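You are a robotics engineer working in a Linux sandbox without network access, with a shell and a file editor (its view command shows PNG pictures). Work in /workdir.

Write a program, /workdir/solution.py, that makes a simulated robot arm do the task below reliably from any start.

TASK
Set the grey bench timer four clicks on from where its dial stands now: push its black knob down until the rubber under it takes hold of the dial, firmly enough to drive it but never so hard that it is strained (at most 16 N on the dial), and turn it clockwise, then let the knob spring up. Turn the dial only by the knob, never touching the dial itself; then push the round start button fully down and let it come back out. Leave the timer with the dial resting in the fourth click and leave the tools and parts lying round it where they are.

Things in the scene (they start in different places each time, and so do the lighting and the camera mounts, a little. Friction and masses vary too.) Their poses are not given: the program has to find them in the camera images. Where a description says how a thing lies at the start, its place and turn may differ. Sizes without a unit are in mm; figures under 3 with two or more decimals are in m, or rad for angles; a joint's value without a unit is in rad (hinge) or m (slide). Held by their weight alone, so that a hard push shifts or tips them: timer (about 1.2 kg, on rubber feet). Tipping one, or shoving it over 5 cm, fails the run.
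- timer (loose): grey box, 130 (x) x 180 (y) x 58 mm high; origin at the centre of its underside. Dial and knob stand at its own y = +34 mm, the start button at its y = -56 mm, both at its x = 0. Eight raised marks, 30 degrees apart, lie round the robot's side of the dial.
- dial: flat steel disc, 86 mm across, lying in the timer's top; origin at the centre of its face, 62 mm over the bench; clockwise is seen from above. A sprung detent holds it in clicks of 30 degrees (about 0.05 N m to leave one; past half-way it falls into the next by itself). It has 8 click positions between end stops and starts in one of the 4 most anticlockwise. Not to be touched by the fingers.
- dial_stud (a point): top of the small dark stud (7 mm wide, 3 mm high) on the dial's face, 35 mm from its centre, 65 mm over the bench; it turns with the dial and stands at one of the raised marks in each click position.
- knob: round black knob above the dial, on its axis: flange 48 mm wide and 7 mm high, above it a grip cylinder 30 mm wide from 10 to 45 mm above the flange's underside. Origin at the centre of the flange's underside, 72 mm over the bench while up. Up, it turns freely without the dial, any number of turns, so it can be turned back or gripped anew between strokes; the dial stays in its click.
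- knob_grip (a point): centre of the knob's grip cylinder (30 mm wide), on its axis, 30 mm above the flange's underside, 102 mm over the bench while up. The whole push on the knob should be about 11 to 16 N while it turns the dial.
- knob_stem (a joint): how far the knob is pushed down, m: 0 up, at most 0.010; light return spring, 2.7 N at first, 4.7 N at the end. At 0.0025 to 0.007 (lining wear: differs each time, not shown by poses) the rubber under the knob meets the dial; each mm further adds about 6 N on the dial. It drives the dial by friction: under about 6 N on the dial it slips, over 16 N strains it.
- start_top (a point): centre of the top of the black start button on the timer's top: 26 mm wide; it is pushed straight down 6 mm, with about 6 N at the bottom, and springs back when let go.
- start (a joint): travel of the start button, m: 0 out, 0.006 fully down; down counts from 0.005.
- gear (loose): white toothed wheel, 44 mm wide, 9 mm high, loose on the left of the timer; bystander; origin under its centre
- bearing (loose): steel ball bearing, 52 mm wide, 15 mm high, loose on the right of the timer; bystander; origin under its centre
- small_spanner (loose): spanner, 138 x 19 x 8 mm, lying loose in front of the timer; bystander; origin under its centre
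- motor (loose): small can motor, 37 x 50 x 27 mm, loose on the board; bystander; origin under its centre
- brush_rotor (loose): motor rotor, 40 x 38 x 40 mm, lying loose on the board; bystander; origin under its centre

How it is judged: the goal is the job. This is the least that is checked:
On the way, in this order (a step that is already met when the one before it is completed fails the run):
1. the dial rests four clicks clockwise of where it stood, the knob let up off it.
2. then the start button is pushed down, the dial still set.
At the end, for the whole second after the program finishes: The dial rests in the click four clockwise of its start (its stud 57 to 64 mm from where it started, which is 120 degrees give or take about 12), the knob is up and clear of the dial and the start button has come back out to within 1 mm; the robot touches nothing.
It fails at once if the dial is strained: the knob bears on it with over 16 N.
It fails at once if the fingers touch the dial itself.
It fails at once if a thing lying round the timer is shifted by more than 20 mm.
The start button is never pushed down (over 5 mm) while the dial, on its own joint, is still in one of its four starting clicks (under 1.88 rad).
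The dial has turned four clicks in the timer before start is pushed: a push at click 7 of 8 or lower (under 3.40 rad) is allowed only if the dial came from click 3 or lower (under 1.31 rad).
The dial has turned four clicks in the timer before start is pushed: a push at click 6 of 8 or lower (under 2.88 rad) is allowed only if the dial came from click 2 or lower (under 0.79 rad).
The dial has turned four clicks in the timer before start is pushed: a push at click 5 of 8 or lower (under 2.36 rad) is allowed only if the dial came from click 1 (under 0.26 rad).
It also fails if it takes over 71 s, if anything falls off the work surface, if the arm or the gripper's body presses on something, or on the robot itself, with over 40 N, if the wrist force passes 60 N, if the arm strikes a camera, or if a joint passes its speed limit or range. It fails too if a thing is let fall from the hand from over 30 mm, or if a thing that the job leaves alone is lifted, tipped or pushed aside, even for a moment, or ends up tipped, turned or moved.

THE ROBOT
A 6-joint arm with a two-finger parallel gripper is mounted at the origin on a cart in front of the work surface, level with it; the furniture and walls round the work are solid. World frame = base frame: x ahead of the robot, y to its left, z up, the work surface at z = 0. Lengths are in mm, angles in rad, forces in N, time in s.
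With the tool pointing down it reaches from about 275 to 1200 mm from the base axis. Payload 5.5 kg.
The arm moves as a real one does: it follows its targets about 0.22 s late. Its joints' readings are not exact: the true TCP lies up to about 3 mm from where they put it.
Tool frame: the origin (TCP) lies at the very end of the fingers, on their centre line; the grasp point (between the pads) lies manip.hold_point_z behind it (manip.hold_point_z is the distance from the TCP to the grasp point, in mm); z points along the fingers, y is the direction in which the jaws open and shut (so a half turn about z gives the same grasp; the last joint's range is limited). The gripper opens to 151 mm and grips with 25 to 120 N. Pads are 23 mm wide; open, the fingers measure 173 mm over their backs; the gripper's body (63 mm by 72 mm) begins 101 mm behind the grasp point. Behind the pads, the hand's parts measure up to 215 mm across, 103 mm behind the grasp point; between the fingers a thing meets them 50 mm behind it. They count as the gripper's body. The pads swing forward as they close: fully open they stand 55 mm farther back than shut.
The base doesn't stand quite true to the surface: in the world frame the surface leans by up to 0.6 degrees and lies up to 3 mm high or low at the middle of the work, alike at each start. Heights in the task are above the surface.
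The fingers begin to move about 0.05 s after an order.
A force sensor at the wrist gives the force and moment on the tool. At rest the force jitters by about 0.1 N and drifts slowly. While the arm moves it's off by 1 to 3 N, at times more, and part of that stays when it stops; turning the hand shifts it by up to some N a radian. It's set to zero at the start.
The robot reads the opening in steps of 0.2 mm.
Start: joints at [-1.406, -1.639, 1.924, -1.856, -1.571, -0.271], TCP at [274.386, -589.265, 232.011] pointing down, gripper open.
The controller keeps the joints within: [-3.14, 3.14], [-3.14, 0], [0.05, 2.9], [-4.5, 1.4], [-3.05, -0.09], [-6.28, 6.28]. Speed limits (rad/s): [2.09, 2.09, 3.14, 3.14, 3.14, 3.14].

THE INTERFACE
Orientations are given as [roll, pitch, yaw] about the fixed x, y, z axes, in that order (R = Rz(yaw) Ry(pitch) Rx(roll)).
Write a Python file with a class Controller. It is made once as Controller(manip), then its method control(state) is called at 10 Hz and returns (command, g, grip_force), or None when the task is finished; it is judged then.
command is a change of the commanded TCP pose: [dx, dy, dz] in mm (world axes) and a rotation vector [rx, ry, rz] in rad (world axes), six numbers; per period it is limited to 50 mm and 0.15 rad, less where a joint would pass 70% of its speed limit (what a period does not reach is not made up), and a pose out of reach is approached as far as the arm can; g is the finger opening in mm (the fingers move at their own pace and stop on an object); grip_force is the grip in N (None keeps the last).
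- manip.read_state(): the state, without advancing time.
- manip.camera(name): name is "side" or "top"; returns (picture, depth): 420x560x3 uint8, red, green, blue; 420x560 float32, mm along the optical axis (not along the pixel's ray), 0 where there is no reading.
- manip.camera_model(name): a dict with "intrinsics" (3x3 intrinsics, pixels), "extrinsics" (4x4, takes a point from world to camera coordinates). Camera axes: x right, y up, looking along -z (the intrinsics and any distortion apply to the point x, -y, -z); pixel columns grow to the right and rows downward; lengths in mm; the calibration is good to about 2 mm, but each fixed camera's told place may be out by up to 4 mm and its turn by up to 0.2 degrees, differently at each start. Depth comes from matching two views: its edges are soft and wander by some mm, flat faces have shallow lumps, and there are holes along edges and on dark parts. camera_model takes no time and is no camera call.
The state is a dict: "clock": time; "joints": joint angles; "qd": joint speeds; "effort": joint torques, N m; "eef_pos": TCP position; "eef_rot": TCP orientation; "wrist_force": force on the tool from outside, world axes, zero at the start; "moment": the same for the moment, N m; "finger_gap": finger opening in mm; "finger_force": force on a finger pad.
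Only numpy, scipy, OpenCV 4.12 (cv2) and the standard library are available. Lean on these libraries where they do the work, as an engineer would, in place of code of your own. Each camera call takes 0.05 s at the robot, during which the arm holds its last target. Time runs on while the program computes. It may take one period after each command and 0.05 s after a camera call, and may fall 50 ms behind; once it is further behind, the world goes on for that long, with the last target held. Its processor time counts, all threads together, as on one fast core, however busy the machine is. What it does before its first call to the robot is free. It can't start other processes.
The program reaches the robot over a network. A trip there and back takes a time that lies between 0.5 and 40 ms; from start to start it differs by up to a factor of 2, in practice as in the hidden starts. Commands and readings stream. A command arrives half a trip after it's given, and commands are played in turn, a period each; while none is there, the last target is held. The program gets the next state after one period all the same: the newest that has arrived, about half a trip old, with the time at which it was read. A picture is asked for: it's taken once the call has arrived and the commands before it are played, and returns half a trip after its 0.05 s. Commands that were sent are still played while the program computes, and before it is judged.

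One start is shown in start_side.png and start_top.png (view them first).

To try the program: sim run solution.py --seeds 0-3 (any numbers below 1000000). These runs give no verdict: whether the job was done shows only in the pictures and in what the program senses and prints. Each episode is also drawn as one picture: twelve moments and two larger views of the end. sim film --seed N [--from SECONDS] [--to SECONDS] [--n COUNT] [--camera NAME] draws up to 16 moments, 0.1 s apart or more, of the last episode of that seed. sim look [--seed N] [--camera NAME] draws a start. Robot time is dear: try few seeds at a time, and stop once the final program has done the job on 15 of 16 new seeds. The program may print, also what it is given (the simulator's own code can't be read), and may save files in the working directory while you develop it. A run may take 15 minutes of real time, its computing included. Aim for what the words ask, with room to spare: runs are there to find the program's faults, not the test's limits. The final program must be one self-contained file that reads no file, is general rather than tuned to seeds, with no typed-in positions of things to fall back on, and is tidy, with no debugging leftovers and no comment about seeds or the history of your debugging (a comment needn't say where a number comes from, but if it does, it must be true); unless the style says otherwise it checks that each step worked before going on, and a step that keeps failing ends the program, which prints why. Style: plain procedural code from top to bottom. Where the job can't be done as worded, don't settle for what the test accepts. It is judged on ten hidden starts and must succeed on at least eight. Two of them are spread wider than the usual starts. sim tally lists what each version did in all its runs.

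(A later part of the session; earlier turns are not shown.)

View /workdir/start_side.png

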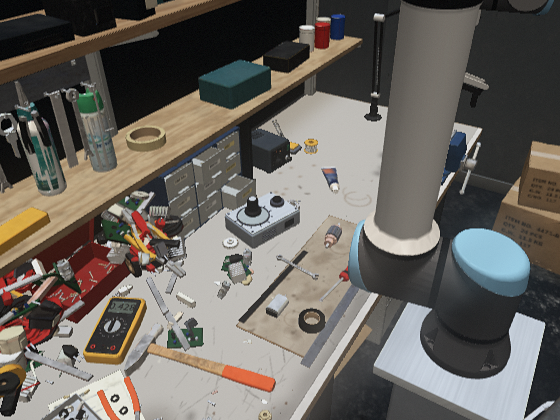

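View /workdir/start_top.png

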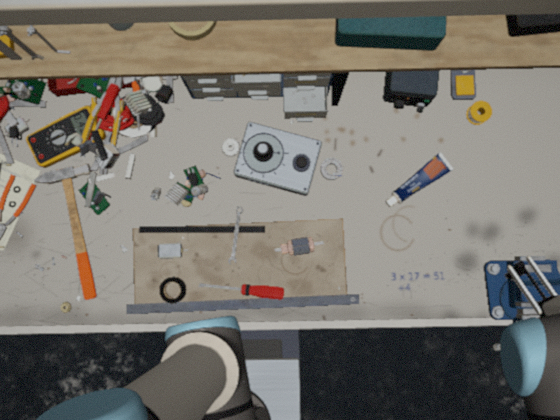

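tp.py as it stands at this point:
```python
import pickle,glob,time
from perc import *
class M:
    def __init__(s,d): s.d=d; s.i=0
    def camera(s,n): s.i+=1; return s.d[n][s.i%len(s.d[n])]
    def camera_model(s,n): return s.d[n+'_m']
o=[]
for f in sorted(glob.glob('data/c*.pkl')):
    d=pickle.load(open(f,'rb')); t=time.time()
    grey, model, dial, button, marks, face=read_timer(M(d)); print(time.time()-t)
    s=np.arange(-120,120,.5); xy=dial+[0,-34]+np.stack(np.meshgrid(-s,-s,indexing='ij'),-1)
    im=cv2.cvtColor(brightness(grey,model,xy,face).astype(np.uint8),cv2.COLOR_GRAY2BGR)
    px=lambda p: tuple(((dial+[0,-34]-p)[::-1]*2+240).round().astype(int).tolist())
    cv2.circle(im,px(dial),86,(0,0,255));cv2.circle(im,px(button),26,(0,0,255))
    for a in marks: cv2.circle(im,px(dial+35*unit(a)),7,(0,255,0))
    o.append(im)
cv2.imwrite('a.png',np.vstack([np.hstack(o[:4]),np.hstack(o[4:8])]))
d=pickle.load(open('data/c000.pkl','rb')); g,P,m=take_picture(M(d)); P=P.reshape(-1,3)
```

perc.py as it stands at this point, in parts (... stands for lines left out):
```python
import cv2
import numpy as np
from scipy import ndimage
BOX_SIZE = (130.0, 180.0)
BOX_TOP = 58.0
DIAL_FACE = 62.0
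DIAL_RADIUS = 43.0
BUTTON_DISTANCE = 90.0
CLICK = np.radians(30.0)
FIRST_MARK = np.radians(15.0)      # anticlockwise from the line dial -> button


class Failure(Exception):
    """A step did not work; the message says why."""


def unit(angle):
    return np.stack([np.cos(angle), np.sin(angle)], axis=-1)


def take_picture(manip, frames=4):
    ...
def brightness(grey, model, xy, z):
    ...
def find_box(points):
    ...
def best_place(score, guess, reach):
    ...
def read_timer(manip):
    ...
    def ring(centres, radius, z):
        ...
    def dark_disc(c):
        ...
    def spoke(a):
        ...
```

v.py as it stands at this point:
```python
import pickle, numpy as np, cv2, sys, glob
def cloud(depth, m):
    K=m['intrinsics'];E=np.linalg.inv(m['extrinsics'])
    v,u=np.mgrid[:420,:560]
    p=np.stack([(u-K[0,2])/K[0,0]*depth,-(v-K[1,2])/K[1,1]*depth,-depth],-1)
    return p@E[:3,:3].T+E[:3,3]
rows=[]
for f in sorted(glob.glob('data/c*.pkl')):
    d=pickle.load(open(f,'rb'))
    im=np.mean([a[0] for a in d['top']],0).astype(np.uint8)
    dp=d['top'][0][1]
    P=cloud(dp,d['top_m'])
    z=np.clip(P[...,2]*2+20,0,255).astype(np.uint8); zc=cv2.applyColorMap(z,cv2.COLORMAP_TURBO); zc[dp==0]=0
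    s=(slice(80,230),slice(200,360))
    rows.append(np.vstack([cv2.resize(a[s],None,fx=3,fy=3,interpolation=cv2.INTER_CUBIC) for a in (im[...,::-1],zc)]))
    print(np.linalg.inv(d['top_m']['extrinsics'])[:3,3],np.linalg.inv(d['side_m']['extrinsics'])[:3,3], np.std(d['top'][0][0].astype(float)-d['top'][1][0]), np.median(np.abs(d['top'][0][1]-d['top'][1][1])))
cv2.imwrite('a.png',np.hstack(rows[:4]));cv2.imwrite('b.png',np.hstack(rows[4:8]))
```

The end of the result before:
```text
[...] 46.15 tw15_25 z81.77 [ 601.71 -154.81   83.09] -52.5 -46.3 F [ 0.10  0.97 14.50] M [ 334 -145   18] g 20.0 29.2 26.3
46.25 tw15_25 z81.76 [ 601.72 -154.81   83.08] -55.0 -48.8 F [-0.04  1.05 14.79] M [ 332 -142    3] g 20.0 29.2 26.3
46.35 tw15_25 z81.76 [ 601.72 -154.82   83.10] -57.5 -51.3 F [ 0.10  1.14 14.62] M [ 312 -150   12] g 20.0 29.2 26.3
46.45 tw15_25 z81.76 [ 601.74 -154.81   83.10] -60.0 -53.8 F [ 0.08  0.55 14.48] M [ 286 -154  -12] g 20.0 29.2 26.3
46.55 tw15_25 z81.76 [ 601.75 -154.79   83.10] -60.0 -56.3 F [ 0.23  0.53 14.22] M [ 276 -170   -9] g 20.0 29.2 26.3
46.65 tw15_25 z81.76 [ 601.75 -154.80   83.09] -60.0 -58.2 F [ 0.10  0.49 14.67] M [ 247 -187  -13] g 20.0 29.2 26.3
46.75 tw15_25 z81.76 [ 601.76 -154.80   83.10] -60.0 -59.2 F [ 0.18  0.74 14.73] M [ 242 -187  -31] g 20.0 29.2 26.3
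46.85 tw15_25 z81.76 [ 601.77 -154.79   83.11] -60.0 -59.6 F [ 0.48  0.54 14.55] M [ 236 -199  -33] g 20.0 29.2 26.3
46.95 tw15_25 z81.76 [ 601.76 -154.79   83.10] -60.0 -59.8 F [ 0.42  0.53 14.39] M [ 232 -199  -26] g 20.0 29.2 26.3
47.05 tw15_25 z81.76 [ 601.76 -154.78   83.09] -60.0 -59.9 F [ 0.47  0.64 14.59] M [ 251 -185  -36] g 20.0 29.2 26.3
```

```bash
cd /workdir; cat > solution.py <<'E'
"""Set the bench timer four clicks on by its knob, then push its start button.

The top camera finds the timer and reads the dial. The fingers find the knob's
axis by touch, and the wrist force sensor governs both pushes. Every step that
takes time is a generator which yields one robot command per period.
Lengths are in mm, angles in rad, forces in N.
"""
from types import SimpleNamespace

import cv2
import numpy as np
from scipy import ndimage

PERIOD = 0.1

# The timer
BOX_SIZE = (130.0, 180.0)
BOX_TOP = 58.0
DIAL_FACE = 4.0                 # above the box top
GROOVE_RADIUS = 45.0            # dark ring round the dial
COLLAR_RADIUS = 20.0            # dark collar round the start button
BUTTON_DISTANCE = 90.0          # from the dial's centre
BUTTON_TRAVEL = 5.0             # from here on the button counts as down
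KNOB_WIDTH = 30.0
MARKS = 8
CLICK = np.radians(30.0)
FIRST_MARK = np.radians(15.0)   # anticlockwise of the line from dial to button
CLICKS_TO_SET = 4

# Heights of the fingertips above the box top
GRIP_HEIGHT = 30.0
BUTTON_APPROACH_HEIGHT = 33.0
CLEAR_HEIGHT = 75.0
TRAVEL_HEIGHT = 140.0

GRIP_FORCE = 40.0
KNOB_PUSHES = (15.5, 17.0)      # per try; the return spring takes 3.5 N or more of it
KNOB_OVERLOAD = 19.0
BUTTON_PUSH = 8.5               # well over the 6 N of the button's spring
TURN_RATE = np.radians(25.0)
FINGER_GIVE = 0.06              # sideways, mm per N
LATEST_RETRY = 38.0             # s; a later try would not leave time for the button


class Failure(Exception):
    """A step did not work; the message says why."""


def unit(angle):
    return np.stack([np.cos(angle), np.sin(angle)], axis=-1)


# ---------------------------------------------------------------- seeing

def take_picture(manip, frames=4):
    """Averaged top view: grey picture, world point of each pixel (NaN if none), camera model."""
    pictures, depths = zip(*(manip.camera("top") for _ in range(frames)))
    model = manip.camera_model("top")
    grey = np.mean([cv2.cvtColor(p, cv2.COLOR_RGB2GRAY) for p in pictures], axis=0)
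    depth = np.ma.masked_equal(depths, 0).mean(axis=0).filled(np.nan)
    k, to_world = model["intrinsics"], np.linalg.inv(model["extrinsics"])
    row, col = np.indices(depth.shape)
    rays = np.dstack([(col - k[0, 2]) / k[0, 0], (k[1, 2] - row) / k[1, 1], -np.ones(depth.shape)])
    points = (rays * depth[..., None]) @ to_world[:3, :3].T + to_world[:3, 3]
    return SimpleNamespace(grey=grey, points=points, model=model)


def brightness(view, xy, z):
    """Brightness of the picture at the world points xy (shape (..., 2)) at height z."""
    to_camera = view.model["extrinsics"]
    points = xy @ to_camera[:3, :2].T + z * to_camera[:3, 2] + to_camera[:3, 3]
    pixels = (points * [1, -1, -1]) @ view.model["intrinsics"].T
    col, row = pixels[..., 0] / pixels[..., 2], pixels[..., 1] / pixels[..., 2]
    return ndimage.map_coordinates(view.grey, [row, col], order=1, mode="nearest")


def ring(view, centres, radius, z):
    """Mean brightness along a circle round each of the centres."""
    circle = radius * unit(np.linspace(0, 2 * np.pi, 48, endpoint=False))
    return brightness(view, centres[:, None] + circle, z).mean(axis=1)


def best_place(score, guess, reach):
    """The point near guess with the highest score, searched coarse to fine."""
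    for span in (reach, reach / 8):
        steps = np.linspace(-span, span, 17)
        places = guess + np.stack(np.meshgrid(steps, steps), axis=-1).reshape(-1, 2)
        guess = places[np.argmax(score(places))]
    return guess


def find_box(view):
    """Rough place of the knob and the height of the box top, from depth."""
    z = view.points[..., 2]
    raised = ((z > 0.65 * BOX_TOP) & (z < 2.4 * BOX_TOP)).astype(np.uint8)
    raised = cv2.morphologyEx(raised, cv2.MORPH_CLOSE, np.ones((3, 3), np.uint8))
    raised = ndimage.binary_fill_holes(raised).astype(np.uint8)
    raised = cv2.morphologyEx(raised, cv2.MORPH_OPEN, cv2.getStructuringElement(cv2.MORPH_ELLIPSE, (25, 25)))
    count, labels = cv2.connectedComponents(raised)
    box, least_misfit = None, 80.0
    for label in range(1, count):
        blob = view.points[(labels == label) & np.isfinite(z)]
        _, size, _ = cv2.minAreaRect(blob[:, :2].astype(np.float32))
        misfit = np.abs(np.sort(size) - BOX_SIZE).sum() + 2 * abs(np.median(blob[:, 2]) - BOX_TOP)
        if misfit < least_misfit:
            box, least_misfit = blob, misfit
    if box is None:
        raise Failure("no box of the timer's size is in view")
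    top = np.median(box[:, 2])
    knob = box[box[:, 2] > top + 28]
    if len(knob) < 10:
        raise Failure("no knob is seen on the timer")
    return np.median(knob[:, :2], axis=0), top


def find_timer(view):
    """Dial and button centres, height of the box top, and the dial's click (0 = most anticlockwise)."""
    knob, top = find_box(view)
    face = top + DIAL_FACE

    def groove(centres):
        beside = ring(view, centres, GROOVE_RADIUS - 4, top) + ring(view, centres, GROOVE_RADIUS + 4, top)
        return beside - 2 * ring(view, centres, GROOVE_RADIUS, top)

    def collar(centres):
        return ring(view, centres, COLLAR_RADIUS + 3, face) - ring(view, centres, COLLAR_RADIUS - 3, face)

    dial = best_place(groove, knob, 16.0)
    orbit = dial + BUTTON_DISTANCE * unit(np.radians(np.arange(0, 360, 2)))
    button = best_place(collar, orbit[np.argmax(collar(orbit))], 6.0)
    dx, dy = button - dial
    if abs(np.hypot(dx, dy) - BUTTON_DISTANCE) > 4:
        raise Failure("dial and start button are not seen at their proper distance")

    def spoke(angles):
        radii = np.arange(29.0, 38.0)[:, None, None]
        return brightness(view, dial + radii * unit(angles), face + 2).mean(axis=0)

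    marks = np.arctan2(dy, dx) + FIRST_MARK - CLICK * np.arange(MARKS)
    darkness = 1 - 2 * spoke(marks) / (spoke(marks + CLICK / 2) + spoke(marks - CLICK / 2))
    second, first = np.sort(darkness)[-2:]
    if first < 0.08 or first < 2 * second:
        raise Failure("the dial's stud is not seen at any one mark")
    return SimpleNamespace(dial=dial, button=button, top=top, click=int(np.argmax(darkness)))


def read_timer(manip):
    """Find the timer, with fresh pictures if the first ones will not do."""
    for _ in range(3):
        try:
            return find_timer(take_picture(manip))
        except Failure as failure:
            reason = failure
    raise reason


# ---------------------------------------------------------------- moving
# arm holds the newest state and the commanded pos, yaw and gap. The tool always
# points down; at yaw 0 its jaws move along the world's y axis.

def step(arm, shift=(0.0, 0.0, 0.0), turn=0.0):
    """One period: shift and turn the commanded pose."""
    arm.pos = arm.pos + shift
    arm.yaw += turn
    arm.state = yield np.r_[shift, 0.0, 0.0, turn], arm.gap, GRIP_FORCE


def wait(arm, seconds):
    """Hold still; returns the mean wrist force over that time."""
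    forces = []
    for _ in range(round(seconds / PERIOD)):
        yield from step(arm)
        forces.append(arm.state["wrist_force"])
    return np.mean(forces, axis=0)


def move(arm, xy, z, yaw, speed=300.0):
    """Command a smooth straight move with the given top speed."""
    shift, turn = np.r_[xy, z] - arm.pos, yaw - arm.yaw
    seconds = np.pi / 2 * max(np.linalg.norm(shift) / speed, abs(turn) / 1.4, 0.3)
    phase = np.linspace(0, np.pi, int(np.ceil(seconds / PERIOD)) + 1)
    for share in np.diff(-np.cos(phase)) / 2:
        yield from step(arm, share * shift, share * turn)


def settle(arm):
    """Wait until the arm has caught up with its commanded pose and stands still."""
    for _ in range(20):
        yield from step(arm)
        if np.abs(arm.state["qd"]).max() < 0.02 and np.linalg.norm(arm.state["eef_pos"] - arm.pos) < 1.0:
            return
    raise Failure("the arm does not reach its target")


def reach_down(arm, xy, top, height, yaw):
    """Come in from the robot's side, low enough for the shelves, and go down at xy."""
    yield from move(arm, xy - 70 * xy / np.linalg.norm(xy), top + TRAVEL_HEIGHT - 20, yaw)
    yield from move(arm, xy, top + CLEAR_HEIGHT, yaw, speed=170.0)
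    yield from wait(arm, 0.2)
    yield from move(arm, xy, top + height, yaw, speed=80.0)
    yield from settle(arm)


def step_aside(arm, timer):
    """Lift off and swing the arm to the right, out of the top camera's view of the timer."""
    yield from move(arm, arm.pos[:2], timer.top + CLEAR_HEIGHT, arm.yaw, speed=120.0)
    yield from wait(arm, 0.2)
    bearing = np.arctan2(timer.dial[1], timer.dial[0]) - np.radians(26.0)
    yield from move(arm, (np.linalg.norm(timer.dial) - 30) * unit(bearing), timer.top + TRAVEL_HEIGHT, 0.0)
    yield from wait(arm, 0.3)


# ---------------------------------------------------------------- the knob

def feel_knob(arm):
    """Close until a pad touches the knob; returns how far off centre it stands along the jaws."""
    axis = unit(arm.yaw + np.pi / 2)
    rest = yield from wait(arm, 0.2)
    while arm.gap > KNOB_WIDTH - 3:
        arm.gap -= 0.7
        force = (yield from wait(arm, PERIOD)) - rest
        if abs(force[:2] @ axis) < 0.8 and arm.state["finger_force"] < 2:
            continue
        side = ((yield from wait(arm, PERIOD)) - rest)[:2] @ axis
        if abs(side) > 0.6 or arm.state["finger_force"] > 1.5:
            slack = max(arm.state["finger_gap"] - KNOB_WIDTH, 0.0) / 2
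            return (np.sign(side) * slack + FINGER_GIVE * side) * axis
    raise Failure("the fingers do not find the knob")


def centre_on_knob(arm, opening):
    """Feel for the knob at the present yaw and a quarter turn on, ending centred at the latter."""
    yaws = (arm.yaw, arm.yaw + np.pi / 2)
    for _ in range(2):
        for yaw in yaws:
            if abs(yaw - arm.yaw) > 0.01:
                arm.gap = opening
                yield from move(arm, arm.pos[:2], arm.pos[2], yaw)
                yield from settle(arm)
            offset = yield from feel_knob(arm)
            arm.gap += 4
            yield from move(arm, arm.pos[:2] + offset, arm.pos[2], yaw)
        # Further off than this, the first touch may have been made by the edge of a pad.
        if np.linalg.norm(offset) < 10:
            yield from settle(arm)
            return
    raise Failure("the fingers cannot be centred on the knob")


def grip_knob(arm):
    """Close gently on the knob; returns the wrist force from before the touch."""
    arm.gap = KNOB_WIDTH + 4
    rest = yield from wait(arm, 0.3)
    while arm.gap > KNOB_WIDTH - 5:
        arm.gap -= 1.5
        yield from step(arm)
    yield from wait(arm, 0.2)
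    if abs(arm.state["finger_gap"] - KNOB_WIDTH) > 3 or arm.state["finger_force"] < GRIP_FORCE / 2:
        raise Failure("the knob is not held between the pads")
    return rest


def knob_force(arm, rest):
    """Force between hand and knob; gives up before the dial would be strained."""
    force = arm.state["wrist_force"] - rest
    if force[2] > KNOB_OVERLOAD:
        raise Failure("the push on the knob grew too large")
    return force


def push_knob(arm, rest, push):
    """Push the knob down with the given force, yielding to any sideways force."""
    lowest = arm.pos[2] - 14
    steady = 0
    for _ in range(70):
        error = knob_force(arm, rest) - [0, 0, push]
        steady = steady + 1 if abs(error[2]) < 0.6 else 0
        if steady == 4:
            return
        if arm.pos[2] < lowest:
            break
        yield from step(arm, np.clip(error * [0.025, 0.025, 0.045], -0.5, 0.5))
    raise Failure("the knob does not take a steady push")


def turn_knob(arm, rest, push, angle):
    """Turn the pushed knob. Turning shifts the force reading, so it may only trim the position."""
    anchor = arm.pos
    periods = int(np.ceil(abs(angle) / (TURN_RATE * PERIOD)))
    for turn in [angle / periods] * periods + [0.0] * 5:
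        error = knob_force(arm, rest) - [0, 0, push]
        trim = np.clip(arm.pos - anchor + 0.015 * error, [-0.6, -0.6, -0.4], [0.6, 0.6, 0.4])
        yield from step(arm, anchor + trim - arm.pos, turn)


def turn_dial(arm, xy, top, clicks, push, opening):
    """Turn the dial by the knob near xy and let the knob up; returns where its axis was felt."""
    start_yaw = clicks * CLICK / 2
    arm.gap = opening
    yield from reach_down(arm, xy, top, GRIP_HEIGHT, start_yaw - np.pi / 2)
    yield from centre_on_knob(arm, opening)
    centre, height = arm.pos[:2], arm.pos[2]
    rest = yield from grip_knob(arm)
    yield from push_knob(arm, rest, push)
    yield from turn_knob(arm, rest, push, -clicks * CLICK)
    yield from move(arm, centre, height - 0.5, arm.yaw, speed=18.0)
    yield from wait(arm, 0.3)
    arm.gap = KNOB_WIDTH + 20
    yield from wait(arm, 0.3)
    if arm.state["finger_gap"] < KNOB_WIDTH + 10:
        raise Failure("the fingers do not let go of the knob")
    return centre


# ---------------------------------------------------------------- the button

def push_button(arm, xy, top):
    """Push the start button to its stop with the shut fingers and feel it come back out."""
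    arm.gap = 0.0
    yield from reach_down(arm, xy, top, BUTTON_APPROACH_HEIGHT, 0.0)
    rest = yield from wait(arm, 0.3)
    force, untouched = 0.0, arm.pos[2]
    while force < BUTTON_PUSH:
        if arm.pos[2] < top:
            raise Failure("the fingers do not find the start button")
        yield from step(arm, (0.0, 0.0, -np.interp(force, [0.0, 6.0], [0.6, 0.12])))
        force = arm.state["wrist_force"][2] - rest[2]
        if force < 1.0:
            untouched = arm.state["eef_pos"][2]
    yield from wait(arm, 0.3)
    travel = untouched - arm.state["eef_pos"][2]
    if travel < BUTTON_TRAVEL + 0.5:
        raise Failure(f"the start button went down only {travel:.1f} mm")
    yield from move(arm, xy, untouched - 1.5, 0.0, speed=15.0)
    yield from wait(arm, 0.4)
    if (yield from wait(arm, 0.2))[2] - rest[2] < 0.7:
        raise Failure("the start button does not come back out")
    print(f"start button pushed {travel:.1f} mm down and back out")


# ---------------------------------------------------------------- the job

def set_and_start_timer(manip, arm):
    timer = read_timer(manip)
    goal = timer.click + CLICKS_TO_SET
    if goal >= MARKS:
        raise Failure("the dial stands too near its end stop")
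    print(f"dial in click {timer.click + 1}, to be set to click {goal + 1}")

    camera_error, opening = np.zeros(2), KNOB_WIDTH + 30
    for push in KNOB_PUSHES:
        centre = yield from turn_dial(arm, timer.dial + camera_error, timer.top, goal - timer.click, push, opening)
        camera_error, opening = centre - timer.dial, KNOB_WIDTH + 8
        yield from step_aside(arm, timer)
        timer = read_timer(manip)
        print(f"after turning with a push of {push} N the dial is in click {timer.click + 1}")
        if timer.click == goal or arm.state["clock"] > LATEST_RETRY:
            break
    if timer.click != goal:
        raise Failure("the dial does not follow the knob, so start is left unpushed")

    yield from push_button(arm, timer.button + camera_error, timer.top)
    yield from step_aside(arm, timer)
    if read_timer(manip).click != goal:
        raise Failure("the dial has left its click")
    print(f"done: timer started with the dial in click {goal + 1}")


def run(manip, state):
    """Do the job; if a step fails, say why and let go."""
    arm = SimpleNamespace(state=state, pos=np.array(state["eef_pos"], dtype=float),
                          yaw=state["eef_rot"][2], gap=state["finger_gap"])
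    try:
        yield from set_and_start_timer(manip, arm)
    except Failure as failure:
        print(f"stopped: {failure}")
        arm.gap = max(arm.gap, KNOB_WIDTH + 30)
        yield from wait(arm, 0.3)
        yield from move(arm, arm.pos[:2], max(arm.pos[2], BOX_TOP + CLEAR_HEIGHT), arm.yaw, speed=80.0)


class Controller:
    def __init__(self, manip):
        self.manip = manip
        self.steps = None

    def control(self, state):
        try:
            if self.steps is None:
                self.steps = run(self.manip, state)
                return next(self.steps)
            return self.steps.send(state)
        except StopIteration:
            return None
E
cat > mkdev.py <<'E'
import sys
s=open('solution.py').read()
s+='''

import os, pickle
_C=Controller; _rt=read_timer; _tp=take_picture; _fk=feel_knob
def read_timer(m):
    t=_rt(m); print('   timer',t.dial.round(1),t.button.round(1),round(t.top,1),t.click); return t
def feel_knob(arm):
    o=yield from _fk(arm); print('   feel',o.round(2),'t=%.1f'%arm.state['clock']); return o
class Controller(_C):
    def control(s,st):
        if s.steps is None:
            os.makedirs('/workdir/logs',exist_ok=True)
            s.name='/workdir/logs/%03d.txt'%len(os.listdir('/workdir/logs')); s.log=open(s.name,'w'); print(s.name)
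        else:
            g=s.steps; names=[]; a=g.gi_frame.f_locals['arm']
            while g is not None: names.append(g.gi_code.co_name); g=g.gi_yieldfrom
            tag=[n for n in names if n not in('step','wait','move','settle')][-1]
            print('%.2f'%st['clock'],tag,*['%.2f'%v for v in np.r_[a.pos,st['eef_pos'],np.degrees(a.yaw),np.degrees(st['eef_rot'][2]),st['wrist_force'],st['moment'][2]*1000,st['finger_gap'],st['finger_force']]],file=s.log,flush=True)
        return super().control(st)
'''
s+=''.join(a+'\n' for a in sys.argv[1:])
open('dev.py','w').write(s)
E
cat > summ.py <<'E'
import sys, numpy as np, itertools
np.set_printoptions(precision=1,suppress=True,linewidth=220)
for f in sys.argv[1:]:
    print(f); L=[l.split() for l in open(f)]
    for tag,g in itertools.groupby(L,lambda l:l[1]):
        g=list(g); A=np.array([[l[0]]+l[2:] for l in g],float)
        F=A[:,9:12]
        print('  %-15s %5.1f-%5.1f z %.1f->%.1f F0'%(tag,A[0,0],A[-1,0],A[0,6],A[-1,6]),F[0],'F1',F[-1],'maxlat %.1f fz %.1f..%.1f yawerr %.1f'%(np.linalg.norm(F[:,:2],axis=1).max(),F[:,2].min(),F[:,2].max(),A[-1,7]-A[-1,8]))
        if tag=='turn_knob': print('      Mz',A[:,12].astype(int).tolist(),'trim',np.round((A[-1,1:4]-A[0,1:4])*100))
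E
cat > tp.py <<'E'
import pickle,glob,time
from solution import *
class M:
    def __init__(s,d): s.d=d; s.i=0
    def camera(s,n): s.i+=1; return s.d[n][s.i%len(s.d[n])]
    def camera_model(s,n): return s.d[n+'_m']
for f in sorted(glob.glob('data/c*.pkl')):
    d=pickle.load(open(f,'rb')); t=time.time(); r=read_timer(M(d)); print(r, np.linalg.norm(r.dial-r.button), time.time()-t)
E
python3 tp.py && python3 mkdev.py && time sim run dev.py --seeds 0-1; python3 summ.py logs/*
```

```text
namespace(dial=array([ 601.24480686, -131.71803404]), button=array([ 584.30397087, -220.53823181]), top=np.float64(61.31521501080397), click=3) 90.42134402970338 0.1065223217010498
namespace(dial=array([ 580.68776868, -124.7269767 ]), button=array([ 603.58573929, -211.30359206]), top=np.float64(65.96581993555287), click=1) 89.55348896504076 0.09914517402648926
namespace(dial=array([ 592.87678265, -162.30574661]), button=array([ 574.91473048, -250.71403067]), top=np.float64(61.67939151053724), click=2) 90.21452216682817 0.09326672554016113
namespace(dial=array([ 600.41595255, -159.27794238]), button=array([ 605.38153519, -248.7774569 ]), top=np.float64(64.65983424374463), click=0) 89.63715809219995 0.10279607772827148
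namespace(dial=array([627.35453497, -89.05874079]), button=array([ 609.9549828 , -176.99827486]), top=np.float64(59.82263655903603), click=2) 89.64433092836613 0.10290098190307617
namespace(dial=array([ 604.89196011, -122.7009189 ]), button=array([ 575.04764721, -207.17950477]), top=np.float64(64.35904120821112), click=1) 89.59528158977194 0.08481812477111816
namespace(dial=array([ 585.22001498, -163.10418299]), button=array([ 586.43876498, -252.91668299]), top=np.float64(63.652253592512125), click=3) 89.82076879994125 0.08500313758850098
namespace(dial=array([ 602.10436363, -138.59148141]), button=array([ 579.67514302, -225.73059678]), top=np.float64(65.31999051690127), click=0) 89.97941633211673 0.0826117992401123
seed 0: ran (44.22 s, 0.18 s of it while the program computed)
  peaks (forces smoothed over 0.04 s; joint_speed as a share of its limit): {'wrist_N': 15.45, 'joint_speed': 0.49}
  printed:
    /workdir/logs/001.txt
       timer [ 601.2 -131.7] [ 584.3 -220.5] 61.3 3
    dial in click 4, to be set to click 8
       feel [-0.06 -0.1 ] t=10.1
       feel [-1.59  0.92] t=17.0
       timer [ 601.4 -131.8] [ 584.3 -220.5] 61.3 7
    after turning with a push of 15.5 N the dial is in click 8
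    start button pushed 6.4 mm down and back out
       timer [ 601.4 -131.8] [ 584.3 -220.5] 61.3 7
    done: timer started with the dial in click 8
seed 1: ran (43.96 s, 0.12 s of it while the program computed)
  peaks (forces smoothed over 0.04 s; joint_speed as a share of its limit): {'wrist_N': 15.93, 'joint_speed': 0.48}
  printed:
    /workdir/logs/000.txt
       timer [ 580.7 -124.7] [ 603.6 -211.3] 66.0 1
    dial in click 2, to be set to click 6
       feel [-0.71 -1.22] t=9.6
       feel [ 5.19 -3.  ] t=15.3
       timer [ 580.6 -124.7] [ 603.6 -211.4] 65.7 5
    after turning with a push of 15.5 N the dial is in click 6
    start button pushed 6.6 mm down and back out
       timer [ 580.5 -124.7] [ 603.6 -211.4] 65.6 5
    done: timer started with the dial in click 6
seed 0 drawn, picture: /workdir/pics/film_12_0.png
seed 1 drawn, picture: /workdir/pics/film_12_1.png
2 run
logs/000.txt
  reach_down        0.4-  5.4 z 232.0->96.7 F0 [ 0.1 -0.1  0. ] F1 [0.2 0.3 0.1] maxlat 1.6 fz -1.5..2.4 yawerr 0.0
  feel_knob         5.5-  9.6 z 96.3->96.0 F0 [0.1 0.3 0.2] F1 [-0.6 -0.9  1. ] maxlat 1.4 fz 0.1..1.6 yawerr 0.0
  centre_on_knob    9.7- 12.4 z 96.0->96.0 F0 [0.3 0.4 0.2] F1 [-0.1  0.9  0.1] maxlat 1.2 fz -0.5..1.0 yawerr 0.1
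  feel_knob        12.5- 15.3 z 96.0->96.1 F0 [-0.1  0.9  0.2] F1 [0.9 0.4 0.1] maxlat 1.1 fz 0.1..0.7 yawerr 0.0
  centre_on_knob   15.4- 16.0 z 96.0->96.0 F0 [-0.   0.8  0.3] F1 [-0.2  0.9  0.1] maxlat 1.2 fz -0.3..0.3 yawerr 0.0
  grip_knob        16.1- 17.1 z 96.0->96.1 F0 [-0.3  0.8 -0.1] F1 [-1.4  1.3  2.8] maxlat 1.9 fz -0.1..2.8 yawerr 0.0
  push_knob        17.2- 20.4 z 96.1->89.4 F0 [-1.4  1.2  2.8] F1 [-0.7  1.1 15.1] maxlat 5.0 fz 2.7..15.1 yawerr 0.0
  turn_knob        20.5- 25.7 z 89.3->89.2 F0 [-0.7  1.1 15.1] F1 [-0.4  0.2 15.4] maxlat 1.5 fz 14.8..15.8 yawerr -0.1
      Mz [15, 54, 62, 59, 45, 32, 20, -3, 23, 8, -4, -25, -18, -21, 48, 55, 50, 38, 23, 28, 15, 6, 6, 0, -20, -22, 63, 43, 39, 33, 26, 25, 18, 0, -4, -2, -22, -30, 50, 43, 28, 21, 29, 19, 16, -4, -9, -28, -26, -40, -42, -14, 1] trim [  7.  -8. -12.]
  turn_dial        25.8- 27.0 z 89.2->95.5 F0 [-0.4  0.4 15.4] F1 [ 0.1  0.  -0. ] maxlat 1.5 fz -0.0..15.4 yawerr 0.0
  step_aside       27.1- 29.6 z 95.5->205.5 F0 [ 0.1  0.  -0.1] F1 [0.5 0.4 0. ] maxlat 1.6 fz -0.6..1.8 yawerr 0.5
  reach_down       30.0- 33.1 z 205.9->99.4 F0 [ 0.2  0.3 -0.2] F1 [-0.1  0.5  0. ] maxlat 2.0 fz -0.8..1.4 yawerr 0.0
  push_button      33.2- 39.8 z 99.0->82.1 F0 [0.1 0.5 0.3] F1 [-1.   1.1  2.5] maxlat 7.2 fz 0.0..14.3 yawerr 0.0
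  step_aside       39.9- 42.3 z 82.1->205.1 F0 [-0.8  1.   2.3] F1 [0.5 0.4 0.5] maxlat 2.0 fz -1.0..2.3 yawerr 0.0
logs/001.txt
  reach_down        0.5-  5.5 z 232.0->92.2 F0 [-0.  -0.2  0.3] F1 [-0.6 -0.1 -0.1] maxlat 1.4 fz -1.0..0.8 yawerr 0.0
  feel_knob         5.6- 10.1 z 91.7->91.4 F0 [-0.5 -0.1 -0. ] F1 [-1.4 -0.4  1.3] maxlat 1.6 fz -0.1..1.9 yawerr 0.0
  centre_on_knob   10.2- 12.9 z 91.4->91.3 F0 [-0.6 -0.  -0.1] F1 [-0.7 -0.7  0.1] maxlat 1.4 fz -1.2..0.7 yawerr 0.1
  feel_knob        13.0- 17.0 z 91.3->91.3 F0 [-0.6 -0.9  0.1] F1 [-2.7  0.1  2.4] maxlat 2.7 fz -0.1..2.4 yawerr 0.0
  centre_on_knob   17.1- 17.6 z 91.3->91.3 F0 [-0.9 -0.6  0. ] F1 [-0.9 -1.1 -0.3] maxlat 1.4 fz -0.3..0.1 yawerr 0.0
  grip_knob        17.7- 18.7 z 91.3->91.5 F0 [-0.9 -1.  -0.2] F1 [-2.  -0.4  2.6] maxlat 2.2 fz -0.2..2.8 yawerr 0.0
  push_knob        18.8- 21.3 z 91.4->83.4 F0 [-2.1 -0.4  2.6] F1 [-3.   0.4 14.9] maxlat 4.8 fz 2.6..15.1 yawerr 0.0
  turn_knob        21.4- 26.6 z 83.4->83.3 F0 [-2.6  0.2 14.9] F1 [-0.9 -1.  15.3] maxlat 2.6 fz 14.2..15.7 yawerr -0.1
      Mz [22, 41, 60, 44, 45, 30, 17, 33, -2, 3, -5, -14, -15, -25, 66, 45, 35, 24, 33, 18, 14, -2, -6, -8, -33, -35, 55, 46, 44, 32, 10, 16, 0, -4, 1, -21, -16, -20, 48, 36, 33, 29, 34, 8, 5, -3, -17, -12, -26, -36, -47, -26, -9] trim [-12.  27. -39.]
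  turn_dial        26.7- 28.0 z 83.3->90.8 F0 [-0.8 -0.9 15.1] F1 [-0.2  0.2 -0.1] maxlat 2.1 fz -0.1..15.1 yawerr 0.0
  step_aside       28.1- 30.6 z 90.8->200.8 F0 [-0.1  0.2 -0.1] F1 [-0.7 -0.5  0.1] maxlat 2.2 fz -1.5..1.1 yawerr 0.5
  reach_down       31.1- 34.2 z 201.3->95.1 F0 [-0.7 -0.4  0. ] F1 [-0.7 -0.3 -0.1] maxlat 2.3 fz -0.6..0.9 yawerr 0.0
  push_button      34.3- 40.1 z 94.7->81.9 F0 [-0.7 -0.2  0.1] F1 [-1.8  0.6  2.4] maxlat 7.1 fz -0.1..13.2 yawerr 0.0
  step_aside       40.2- 42.5 z 81.9->200.4 F0 [-1.5  0.4  2.5] F1 [-1.1 -0.7  0.2] maxlat 1.7 fz -0.9..2.5 yawerr 0.0

real	1m39.207s
user	0m0.044s
sys	0m0.008s
```

```bash
cd /workdir; python3 - <<'E'
s=open('solution.py').read()
a=s.index("def centre_on_knob"); b=s.index("def grip_knob")
s=s[:a]+'''def centre_on_knob(arm, timer, yaw):
    """Go down round the knob and feel for it in two directions, ending centred on it at yaw."""
    arm.gap = SEARCH_GAP
    yield from reach_down(arm, timer.dial, timer.top, GRIP_HEIGHT, yaw - np.pi / 2)
    for _ in range(2):
        for direction in (yaw - np.pi / 2, yaw):
            if abs(direction - arm.yaw) > 0.01:
                arm.gap = SEARCH_GAP
                yield from move(arm, arm.pos[:2], arm.pos[2], direction)
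                yield from settle(arm)
            offset = yield from feel_knob(arm)
            arm.gap += 4
            yield from move(arm, arm.pos[:2] + offset, arm.pos[2], direction)
        # Further off than this, the first touch may have been made by the edge of a pad.
        if np.linalg.norm(offset) < 10:
            yield from settle(arm)
            return
    raise Failure("the fingers cannot be centred on the knob")


'''+s[b:]
a=s.index("def turn_dial"); b=s.index("    centre, height = arm.pos")
s=s[:a]+'''def turn_dial(arm, angle, push):
    """From a pose centred on the knob: grip, push, turn the dial by angle and let the knob up."""
'''+s[b:]
s=s.replace("turn_knob(arm, rest, push, -clicks * CLICK)","turn_knob(arm, rest, push, angle)")
s=s.replace('''let go of the knob")
    return centre
''','''let go of the knob")
''')
s=s.replace("    arm.gap = KNOB_WIDTH + 20\n","    arm.gap = SEARCH_GAP\n")
s=s.replace("max(arm.gap, KNOB_WIDTH + 30)","max(arm.gap, SEARCH_GAP)")
a=s.index("    camera_error, opening = np.zeros"); b=s.index("    yield from push_button(arm, timer.button")
s=s[:a]+'''    # Each stroke is centred on yaw 0, where the hand's wide side lies along the shelves.
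    yield from centre_on_knob(arm, timer, CLICKS_TO_SET * CLICK / 2)
    camera_error = arm.pos[:2] - timer.dial
    yield from turn_dial(arm, -CLICKS_TO_SET * CLICK, KNOB_PUSH)
    yield from step_aside(arm, timer)
    timer = read_timer(manip)

    if timer.click < goal and arm.state["clock"] < LATEST_RETRY:
        print(f"the knob slipped with the dial in click {timer.click + 1}; turning on with a firmer push")
        angle = (goal - timer.click) * CLICK
        yield from reach_down(arm, timer.dial + camera_error, timer.top, GRIP_HEIGHT, angle / 2)
        yield from turn_dial(arm, -angle, FIRMER_KNOB_PUSH)
        yield from step_aside(arm, timer)
        timer = read_timer(manip)
    if timer.click != goal:
        raise Failure(f"the dial stands in click {timer.click + 1}, so start is left unpushed")

'''+s[b:]
s=s.replace('''KNOB_PUSHES = (15.5, 17.0)      # per try; the return spring takes 3.5 N or more of it
''','''SEARCH_GAP = 60.0               # leaves 15 mm each side of the knob for the camera's error
KNOB_PUSH = 15.5                # the return spring takes 3.5 N or more; the dial gets the rest
FIRMER_KNOB_PUSH = 17.0         # only after a slip
''')
s=s.replace("LATEST_RETRY = 38.0 ","LATEST_RETRY = 40.0 ")
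open('solution.py','w').write(s)
E
rm logs/*; python3 mkdev.py "KNOB_PUSH=13.0" && time sim run dev.py --seeds 4-7; python3 summ.py logs/* | grep -E "logs|knob  |Mz|button"
```

```text
seed 4: ran (42.75 s, 0.1 s of it while the program computed)
  peaks (forces smoothed over 0.04 s; joint_speed as a share of its limit): {'wrist_N': 14.91, 'joint_speed': 0.46}
  printed:
    /workdir/logs/001.txt
       timer [627.4 -89.1] [ 610. -177.] 59.8 2
    dial in click 3, to be set to click 7
       feel [0.25 0.43] t=10.2
       feel [ 3.99 -2.3 ] t=16.3
       timer [627.6 -88.9] [ 609.9 -177. ] 59.6 6
    start button pushed 6.7 mm down and back out
       timer [627.4 -88.9] [ 609.9 -177. ] 59.9 6
    done: timer started with the dial in click 7
seed 5: ran (43.64 s, 0.12 s of it while the program computed)
  peaks (forces smoothed over 0.04 s; joint_speed as a share of its limit): {'wrist_N': 14.65, 'joint_speed': 0.49}
  printed:
    /workdir/logs/002.txt
       timer [ 602.1 -138.6] [ 579.7 -225.7] 65.3 0
    dial in click 1, to be set to click 5
       feel [0.59 1.02] t=9.7
       feel [ 1.2  -0.69] t=16.7
       timer [ 602.2 -138.7] [ 579.7 -225.8] 65.3 4
    start button pushed 6.7 mm down and back out
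       timer [ 602.  -138.6] [ 579.8 -225.6] 65.3 4
    done: timer started with the dial in click 5
seed 6: ran (43.53 s, 0.05 s of it while the program computed)
  peaks (forces smoothed over 0.04 s; joint_speed as a share of its limit): {'wrist_N': 16.31, 'joint_speed': 0.49}
  printed:
    /workdir/logs/000.txt
       timer [ 585.2 -163.1] [ 586.4 -252.9] 63.7 3
    dial in click 4, to be set to click 8
       feel [0.9  1.55] t=9.4
       feel [ 0.96 -0.55] t=16.5
       timer [ 585.3 -163. ] [ 586.5 -253. ] 63.5 7
    start button pushed 6.7 mm down and back out
       timer [ 585.2 -163.1] [ 586.5 -253. ] 63.6 7
    done: timer started with the dial in click 8
seed 7: ran (44.09 s, 0.17 s of it while the program computed)
  peaks (forces smoothed over 0.04 s; joint_speed as a share of its limit): {'wrist_N': 14.43, 'joint_speed': 0.49}
  printed:
    /workdir/logs/000.txt
       timer [ 604.9 -122.7] [ 575.  -207.2] 64.4 1
    dial in click 2, to be set to click 6
       feel [1.41 2.44] t=9.2
       feel [ 1.58 -0.91] t=16.1
       timer [ 605.  -122.6] [ 575.  -207.2] 64.5 5
    start button pushed 6.7 mm down and back out
       timer [ 604.9 -122.6] [ 575.  -207.2] 64.4 5
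    done: timer started with the dial in click 6
seed 4 drawn, picture: /workdir/pics/film_16_4.png
seed 5 drawn, picture: /workdir/pics/film_16_5.png
seed 6 drawn, picture: /workdir/pics/film_16_6.png
seed 7 drawn, picture: /workdir/pics/film_16_7.png
4 run
logs/000.txt

real	1m33.184s
user	0m0.041s
sys	0m0.017s
Traceback (most recent call last):
  File "/workdir/summ.py", line 6, in <module>
    g=list(g); A=np.array([[l[0]]+l[2:] for l in g],float)
                 ~~~~~~~~^^^^^^^^^^^^^^^^^^^^^^^^^^^^^^^^^
ValueError: setting an array element with a sequence. The requested array has an inhomogeneous shape after 1 dimensions. The detected shape was (39,) + inhomogeneous part.
```

```bash
cd /workdir; python3 - <<'E'
s=open('solution.py').read()
old=s[s.index("    z = view.points[..., 2]\n"):s.index("    raised = cv2.morphologyEx(raised, cv2.MORPH_OPEN")]
s=s.replace(old,'''    z = view.points[..., 2]
    raised = ((z > 0.65 * BOX_TOP) & (z < 2.4 * BOX_TOP)).astype(np.uint8)
''')
s=s.replace("view.points[(labels == label) & np.isfinite(z)]","view.points[labels == label]")
s=s.replace('''    depth = np.ma.masked_equal(depths, 0).mean(axis=0).filled(np.nan)
''','''    depth = np.ma.masked_equal(depths, 0).mean(axis=0).filled(0)
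    nearest_reading = ndimage.distance_transform_edt(depth == 0, return_distances=False, return_indices=True)
    depth = depth[tuple(nearest_reading)]
''').replace("world point of each pixel (NaN if none), camera model","world point of each pixel, camera model")
open('solution.py','w').write(s)
s=open('mkdev.py').read()
s=s.replace("""'/workdir/logs/%03d.txt'%len(os.listdir('/workdir/logs'))""","""'/workdir/logs/%s.txt'%os.urandom(3).hex()""")
open('mkdev.py','w').write(s)
E
cat > stress.py <<'E'
import pickle,glob,time
from solution import *
rng=np.random.default_rng(0)
class M:
    def __init__(s,d): s.d=d; s.i=0
    def camera(s,n): s.i+=1; return s.d[n][s.i%len(s.d[n])]
    def camera_model(s,n): return s.d[n+'_m']
def pix(m,p):
    q=m['extrinsics']@np.r_[p,1]; u=m['intrinsics']@(q[:3]*[1,-1,-1]); return u[:2]/u[2]
bad=0;n=0;errs=[];shown=[]
for f in sorted(glob.glob('data/c*.pkl')):
    d=pickle.load(open(f,'rb')); r=read_timer(M(d)); m=d['top_m']; print(r.dial.round(1),r.click,r.top.round(1))
    ey=(r.dial-r.button)/np.linalg.norm(r.dial-r.button); ex=np.array([ey[1],-ey[0]]); c=r.dial-34*ey
    poly=np.array([pix(m,np.r_[c+a*74*ex+b*98*ey,r.top]) for a,b in((1,1),(1,-1),(-1,-1),(-1,1))])
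    mask=cv2.fillPoly(np.zeros((420,560),np.uint8),[poly.round().astype(np.int32)],1)
    big=cv2.dilate(mask,np.ones((9,9),np.uint8))>0
    cp=pix(m,np.r_[c,r.top]); v0=take_picture(M(d))
    for k in range(25):
        ang=rng.uniform(-45,45); new=np.array([rng.uniform(520,640),rng.uniform(-260,-60)])
        corners=[new+cv2.getRotationMatrix2D((0,0),-ang,1)[:,:2]@(a*65*ex+b*90*ey) for a in(1,-1) for b in (1,-1)]
        if max(p[0] for p in corners)>705: new[0]-=max(p[0] for p in corners)-705
        A=cv2.getRotationMatrix2D(tuple(cp),ang,1); A[:,2]+=pix(m,np.r_[new,r.top])-cp
        w=lambda a,fl=cv2.INTER_LINEAR: cv2.warpAffine(a,A,(560,420),flags=fl)
        wm=w(mask,cv2.INTER_NEAREST)>0; gain=rng.uniform(.35,1.45); shots=[]
        K=m['intrinsics'];E=np.linalg.inv(m['extrinsics']); row,col=np.indices((420,560))
        rz=np.dstack([(col-K[0,2])/K[0,0],(K[1,2]-row)/K[1,1],-np.ones((420,560))])@E[2,:3]
        for p,dp in d['top']:
            z=dp*rz+E[2,3]; z2=z.copy(); z2[big]=r.top-58; z2[wm]=np.maximum(w(z.astype(np.float32),cv2.INTER_NEAREST),z2)[wm]
            dd=((z2-E[2,3])/rz).astype(np.float32); dd[z2>1300]=0
            p2=p.copy(); p2[big]=np.median(p[big^(mask>0)],0); p2[wm]=w(p)[wm]
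            shots.append((np.clip(p2*gain+rng.normal(0,3,p2.shape),0,255).astype(np.uint8),dd))
        n+=1
        try:
            t=find_timer(take_picture(M({'top':shots,'top_m':m})))
            e=np.linalg.norm(pix(m,np.r_[t.dial,t.top])-A@np.r_[pix(m,np.r_[r.dial,r.top]),1])*2.2; errs.append(e)
            if t.click!=r.click or e>2: bad+=1; print('BAD',new,ang,gain,e,t.click)
        except Failure as e: bad+=1; print('FAIL',new,ang,gain,e)
print(n,bad,max(errs))
E
python3 stress.py; rm logs/*; python3 mkdev.py "KNOB_PUSH=10.5" && time sim run dev.py --seeds 8-9; python3 summ.py logs/*
```

```text
[ 601.2 -131.7] 3 61.3
[ 580.7 -124.7] 1 66.0
[ 592.9 -162.3] 2 61.7
[ 600.4 -159.3] 0 64.7
[627.4 -89.1] 2 59.8
[ 604.9 -122.7] 1 64.4
[ 585.2 -163.1] 3 63.7
[ 602.1 -138.6] 0 65.3
200 0 0.502021045410808
seed 8: ran (61.39 s, 0.19 s of it while the program computed)
  peaks (forces smoothed over 0.04 s; joint_speed as a share of its limit): {'wrist_N': 16.89, 'joint_speed': 0.49}
  printed:
    /workdir/logs/eff707.txt
       timer [574.9 -80.4] [ 592.7 -168.4] 68.8 3
    dial in click 4, to be set to click 8
       feel [2.16 3.73] t=9.0
       feel [ 0.62 -0.36] t=16.2
       timer [574.8 -80.5] [ 592.6 -168.4] 69.2 3
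    the knob slipped with the dial in click 4; turning on with a firmer push
       timer [574.6 -80.3] [ 592.7 -168.4] 69.1 7
    start button pushed 6.3 mm down and back out
       timer [574.7 -80.5] [ 592.6 -168.3] 69.3 7
    done: timer started with the dial in click 8
seed 9: ran (62.92 s, 0.11 s of it while the program computed)
  peaks (forces smoothed over 0.04 s; joint_speed as a share of its limit): {'wrist_N': 16.84, 'joint_speed': 0.49}
  printed:
    /workdir/logs/b8d9f2.txt
       timer [ 586.6 -162.9] [ 604.  -250.9] 63.9 2
    dial in click 3, to be set to click 7
       feel [-0.56 -0.97] t=9.5
       feel [-2.12  1.23] t=16.2
       timer [ 586.5 -162.8] [ 604.1 -250.9] 64.0 2
    the knob slipped with the dial in click 3; turning on with a firmer push
       timer [ 586.5 -162.8] [ 604.1 -250.8] 63.7 6
    start button pushed 6.7 mm down and back out
       timer [ 586.6 -162.8] [ 604.1 -250.9] 63.7 6
    done: timer started with the dial in click 7
seed 8 drawn, picture: /workdir/pics/film_18_8.png
seed 9 drawn, picture: /workdir/pics/film_18_9.png
2 run
logs/b8d9f2.txt
  reach_down        0.4-  5.2 z 232.0->94.6 F0 [-0.1 -0.2 -0. ] F1 [ 0.   0.1 -0.2] maxlat 1.3 fz -0.9..0.7 yawerr 0.0
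  feel_knob         5.3-  9.5 z 94.2->93.9 F0 [-0.1 -0.  -0.1] F1 [-0.9 -1.2  0.7] maxlat 2.0 fz -0.3..1.1 yawerr 0.0
  centre_on_knob    9.6- 12.3 z 93.9->93.9 F0 [-0.2  0.1 -0. ] F1 [-0.3  0.2 -0.1] maxlat 1.2 fz -0.8..0.6 yawerr 0.1
  feel_knob        12.4- 16.2 z 93.9->93.9 F0 [-0.4  0.2 -0. ] F1 [-1.5  0.8  1.6] maxlat 1.8 fz -0.1..1.6 yawerr 0.0
  centre_on_knob   16.3- 16.8 z 93.9->93.9 F0 [-0.4  0.2 -0. ] F1 [-0.3  0.2 -0.1] maxlat 0.5 fz -0.1..0.1 yawerr 0.0
  grip_knob        16.9- 17.9 z 93.9->94.0 F0 [-0.4  0.1 -0.2] F1 [-1.2  0.6  2.8] maxlat 1.4 fz -0.2..2.8 yawerr 0.0
  push_knob        18.0- 21.2 z 94.0->86.2 F0 [-1.2  0.7  2.8] F1 [-1.9  1.   9.9] maxlat 2.7 fz 2.8..10.1 yawerr 0.0
  turn_knob        21.3- 26.5 z 86.2->86.1 F0 [-1.6  0.7 10. ] F1 [-0.3 -0.2 10.6] maxlat 1.8 fz 9.3..10.8 yawerr -0.1
      Mz [-4, 21, 30, 34, 28, 26, 10, 24, 25, 19, 12, 36, 20, 29, 32, 35, 28, 23, 39, 29, 24, 34, 32, 23, 33, 33, 26, 34, 29, 32, 25, 14, 42, 44, 39, 45, 33, 8, 37, 32, 37, 24, 21, 30, 40, 33, 53, 33, 23, 36, 33, 4, 18] trim [ -6.   5. -26.]
  turn_dial        26.6- 27.9 z 86.1->93.4 F0 [-0.3 -0.3 10.2] F1 [ 0.1 -0.  -0.2] maxlat 1.3 fz -0.2..10.2 yawerr 0.0
  step_aside       28.0- 30.5 z 93.4->203.4 F0 [-0.  -0.1 -0.4] F1 [-0.5 -0.1  0.1] maxlat 1.5 fz -1.1..1.0 yawerr 0.5
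  reach_down       30.9- 34.4 z 203.8->94.8 F0 [-0.1  0.1  0.1] F1 [-0.3  0.2 -0.1] maxlat 2.1 fz -1.0..0.7 yawerr 0.0
  grip_knob        34.5- 35.5 z 94.3->94.2 F0 [-0.5  0.4 -0.3] F1 [-0.8  0.5  2.7] maxlat 1.2 fz -0.3..2.7 yawerr 0.0
  push_knob        35.6- 39.4 z 94.2->85.0 F0 [-0.9  0.6  2.6] F1 [-0.8  0.6 16.5] maxlat 5.0 fz 2.6..16.5 yawerr 0.0
  turn_knob        39.5- 44.7 z 85.0->84.8 F0 [-0.7  0.7 16.4] F1 [-0.1  0.3 16.7] maxlat 1.3 fz 16.0..17.3 yawerr -0.1
      Mz [9, 40, 21, 34, 41, 9, 1, 0, -5, -16, -32, -10, -35, -41, 49, 32, 26, 20, 28, 6, -1, -2, -15, -28, -21, -25, 46, 60, 35, 30, 21, 20, 3, -18, -20, -5, -26, -31, 50, 50, 26, 25, 18, 26, 0, -7, -7, -9, -37, -41, -25, -12, -3] trim [  8.  17. -13.]
  turn_dial        44.8- 46.2 z 84.8->93.5 F0 [-0.1  0.3 16.6] F1 [ 0.  -0.1 -0.1] maxlat 3.0 fz -0.2..16.6 yawerr 0.0
  step_aside       46.3- 48.8 z 93.5->203.6 F0 [-0.2 -0.1 -0.3] F1 [-0.2 -0.1 -0.3] maxlat 1.3 fz -1.0..0.9 yawerr 0.5
  reach_down       49.2- 52.4 z 204.0->97.4 F0 [-0.3 -0.  -0.2] F1 [-0.1  0.1 -0.1] maxlat 1.4 fz -0.7..0.7 yawerr -0.0
  push_button      52.5- 58.8 z 97.0->82.4 F0 [-0.2  0.2 -0.2] F1 [-1.2  1.   2.2] maxlat 7.2 fz -0.5..13.8 yawerr 0.0
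  step_aside       58.9- 61.3 z 82.4->203.0 F0 [-1.   0.9  2. ] F1 [-0.4 -0.1  0.2] maxlat 1.5 fz -1.1..2.0 yawerr 0.0
logs/eff707.txt
  reach_down        0.5-  5.6 z 232.0->99.7 F0 [ 0.1 -0.1  0.1] F1 [ 0.3  0.1 -0.2] maxlat 1.5 fz -1.0..0.8 yawerr 0.0
  feel_knob         5.7-  9.0 z 99.1->98.9 F0 [ 0.4  0.  -0.1] F1 [1.2 1.8 1. ] maxlat 2.4 fz -0.1..2.0 yawerr 0.0
  centre_on_knob    9.1- 11.8 z 98.9->98.8 F0 [0.4 0.2 0.2] F1 [0.9 0.4 0.1] maxlat 1.5 fz -0.8..1.2 yawerr 0.1
  feel_knob        11.9- 16.2 z 98.8->98.9 F0 [0.9 0.4 0.1] F1 [ 1.8 -0.1 -0.2] maxlat 2.0 fz -0.2..0.5 yawerr 0.0
  centre_on_knob   16.3- 16.8 z 98.8->98.8 F0 [1.  0.3 0. ] F1 [0.8 0.7 0.1] maxlat 1.0 fz -0.1..0.1 yawerr 0.0
  grip_knob        16.9- 17.9 z 98.8->98.9 F0 [ 0.9  0.6 -0.1] F1 [-0.1  0.9  2.7] maxlat 1.7 fz -0.1..2.8 yawerr 0.0
  push_knob        18.0- 20.5 z 98.9->93.4 F0 [-0.1  0.9  2.8] F1 [-0.8  1.1 10.2] maxlat 2.2 fz 2.7..10.2 yawerr 0.0
  turn_knob        20.6- 25.8 z 93.4->93.3 F0 [-0.4  1.  10.2] F1 [ 0.5  0.6 10.3] maxlat 1.5 fz 9.7..11.0 yawerr -0.2
      Mz [-8, 44, 32, 30, 21, 22, 29, 31, 16, 20, 23, 18, 30, 44, 29, 22, 27, 21, 16, 24, 12, 23, 35, 34, 24, 25, 33, 44, 23, 33, 25, 36, 33, 9, 9, 19, 25, 33, 10, 35, 31, 21, 44, 20, 28, 25, 40, 20, 25, 38, 26, 32, 19] trim [-19.  -1. -24.]
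  turn_dial        25.9- 27.0 z 93.3->98.3 F0 [ 0.5  0.5 10.2] F1 [-0.   0.2  0.2] maxlat 1.5 fz 0.2..10.2 yawerr 0.0
  step_aside       27.1- 29.6 z 98.3->208.3 F0 [ 0.1  0.  -0.1] F1 [ 0.7 -0.1 -0. ] maxlat 1.7 fz -1.0..0.9 yawerr 0.5
  reach_down       30.0- 33.4 z 208.8->100.1 F0 [ 0.5 -0.   0.1] F1 [ 0.7  0.6 -0.1] maxlat 2.3 fz -1.2..1.1 yawerr 0.0
  grip_knob        33.5- 34.5 z 99.6->99.4 F0 [ 0.9  0.5 -0.1] F1 [-0.1  0.8  2.8] maxlat 1.7 fz -0.1..2.8 yawerr 0.0
  push_knob        34.6- 36.9 z 99.4->92.5 F0 [-0.1  0.8  2.7] F1 [-1.5  1.4 16.4] maxlat 4.4 fz 2.7..16.5 yawerr 0.0
  turn_knob        37.0- 42.2 z 92.5->92.4 F0 [-1.   1.1 16.5] F1 [ 0.8  0.8 16.8] maxlat 1.6 fz 15.8..16.9 yawerr -0.2
      Mz [16, 36, 54, 36, 9, 17, 0, 0, -4, 1, -17, -21, -24, -36, 38, 33, 11, 33, 9, -3, -5, -10, -25, -26, -32, -24, 50, 35, 26, 31, 15, 20, -2, 2, -20, -31, -21, -30, 47, 31, 24, 15, 33, -2, -2, -9, -13, -23, -12, -15, -19, -17, 2] trim [-35.  38. -39.]
  turn_dial        42.3- 43.6 z 92.4->98.7 F0 [ 0.8  0.9 16.7] F1 [ 0.1 -0.   0.1] maxlat 2.1 fz 0.0..16.7 yawerr 0.0
  step_aside       43.7- 46.2 z 98.7->208.7 F0 [ 0.1 -0.  -0.2] F1 [ 0.8 -0.1 -0.1] maxlat 1.7 fz -0.7..1.0 yawerr 0.5
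  reach_down       46.7- 49.8 z 209.2->102.9 F0 [0.8 0.  0. ] F1 [0.8 0.2 0.2] maxlat 2.1 fz -1.1..1.9 yawerr 0.0
  push_button      49.9- 57.2 z 102.4->81.5 F0 [ 0.7  0.1 -0. ] F1 [-0.4  0.4  2.4] maxlat 6.7 fz -0.1..14.3 yawerr 0.0
  step_aside       57.3- 59.7 z 81.6->208.2 F0 [-0.3  0.3  2.4] F1 [0.9 0.  0.2] maxlat 2.0 fz -0.8..2.4 yawerr 0.0

real	2m27.569s
user	0m0.031s
sys	0m0.018s
```

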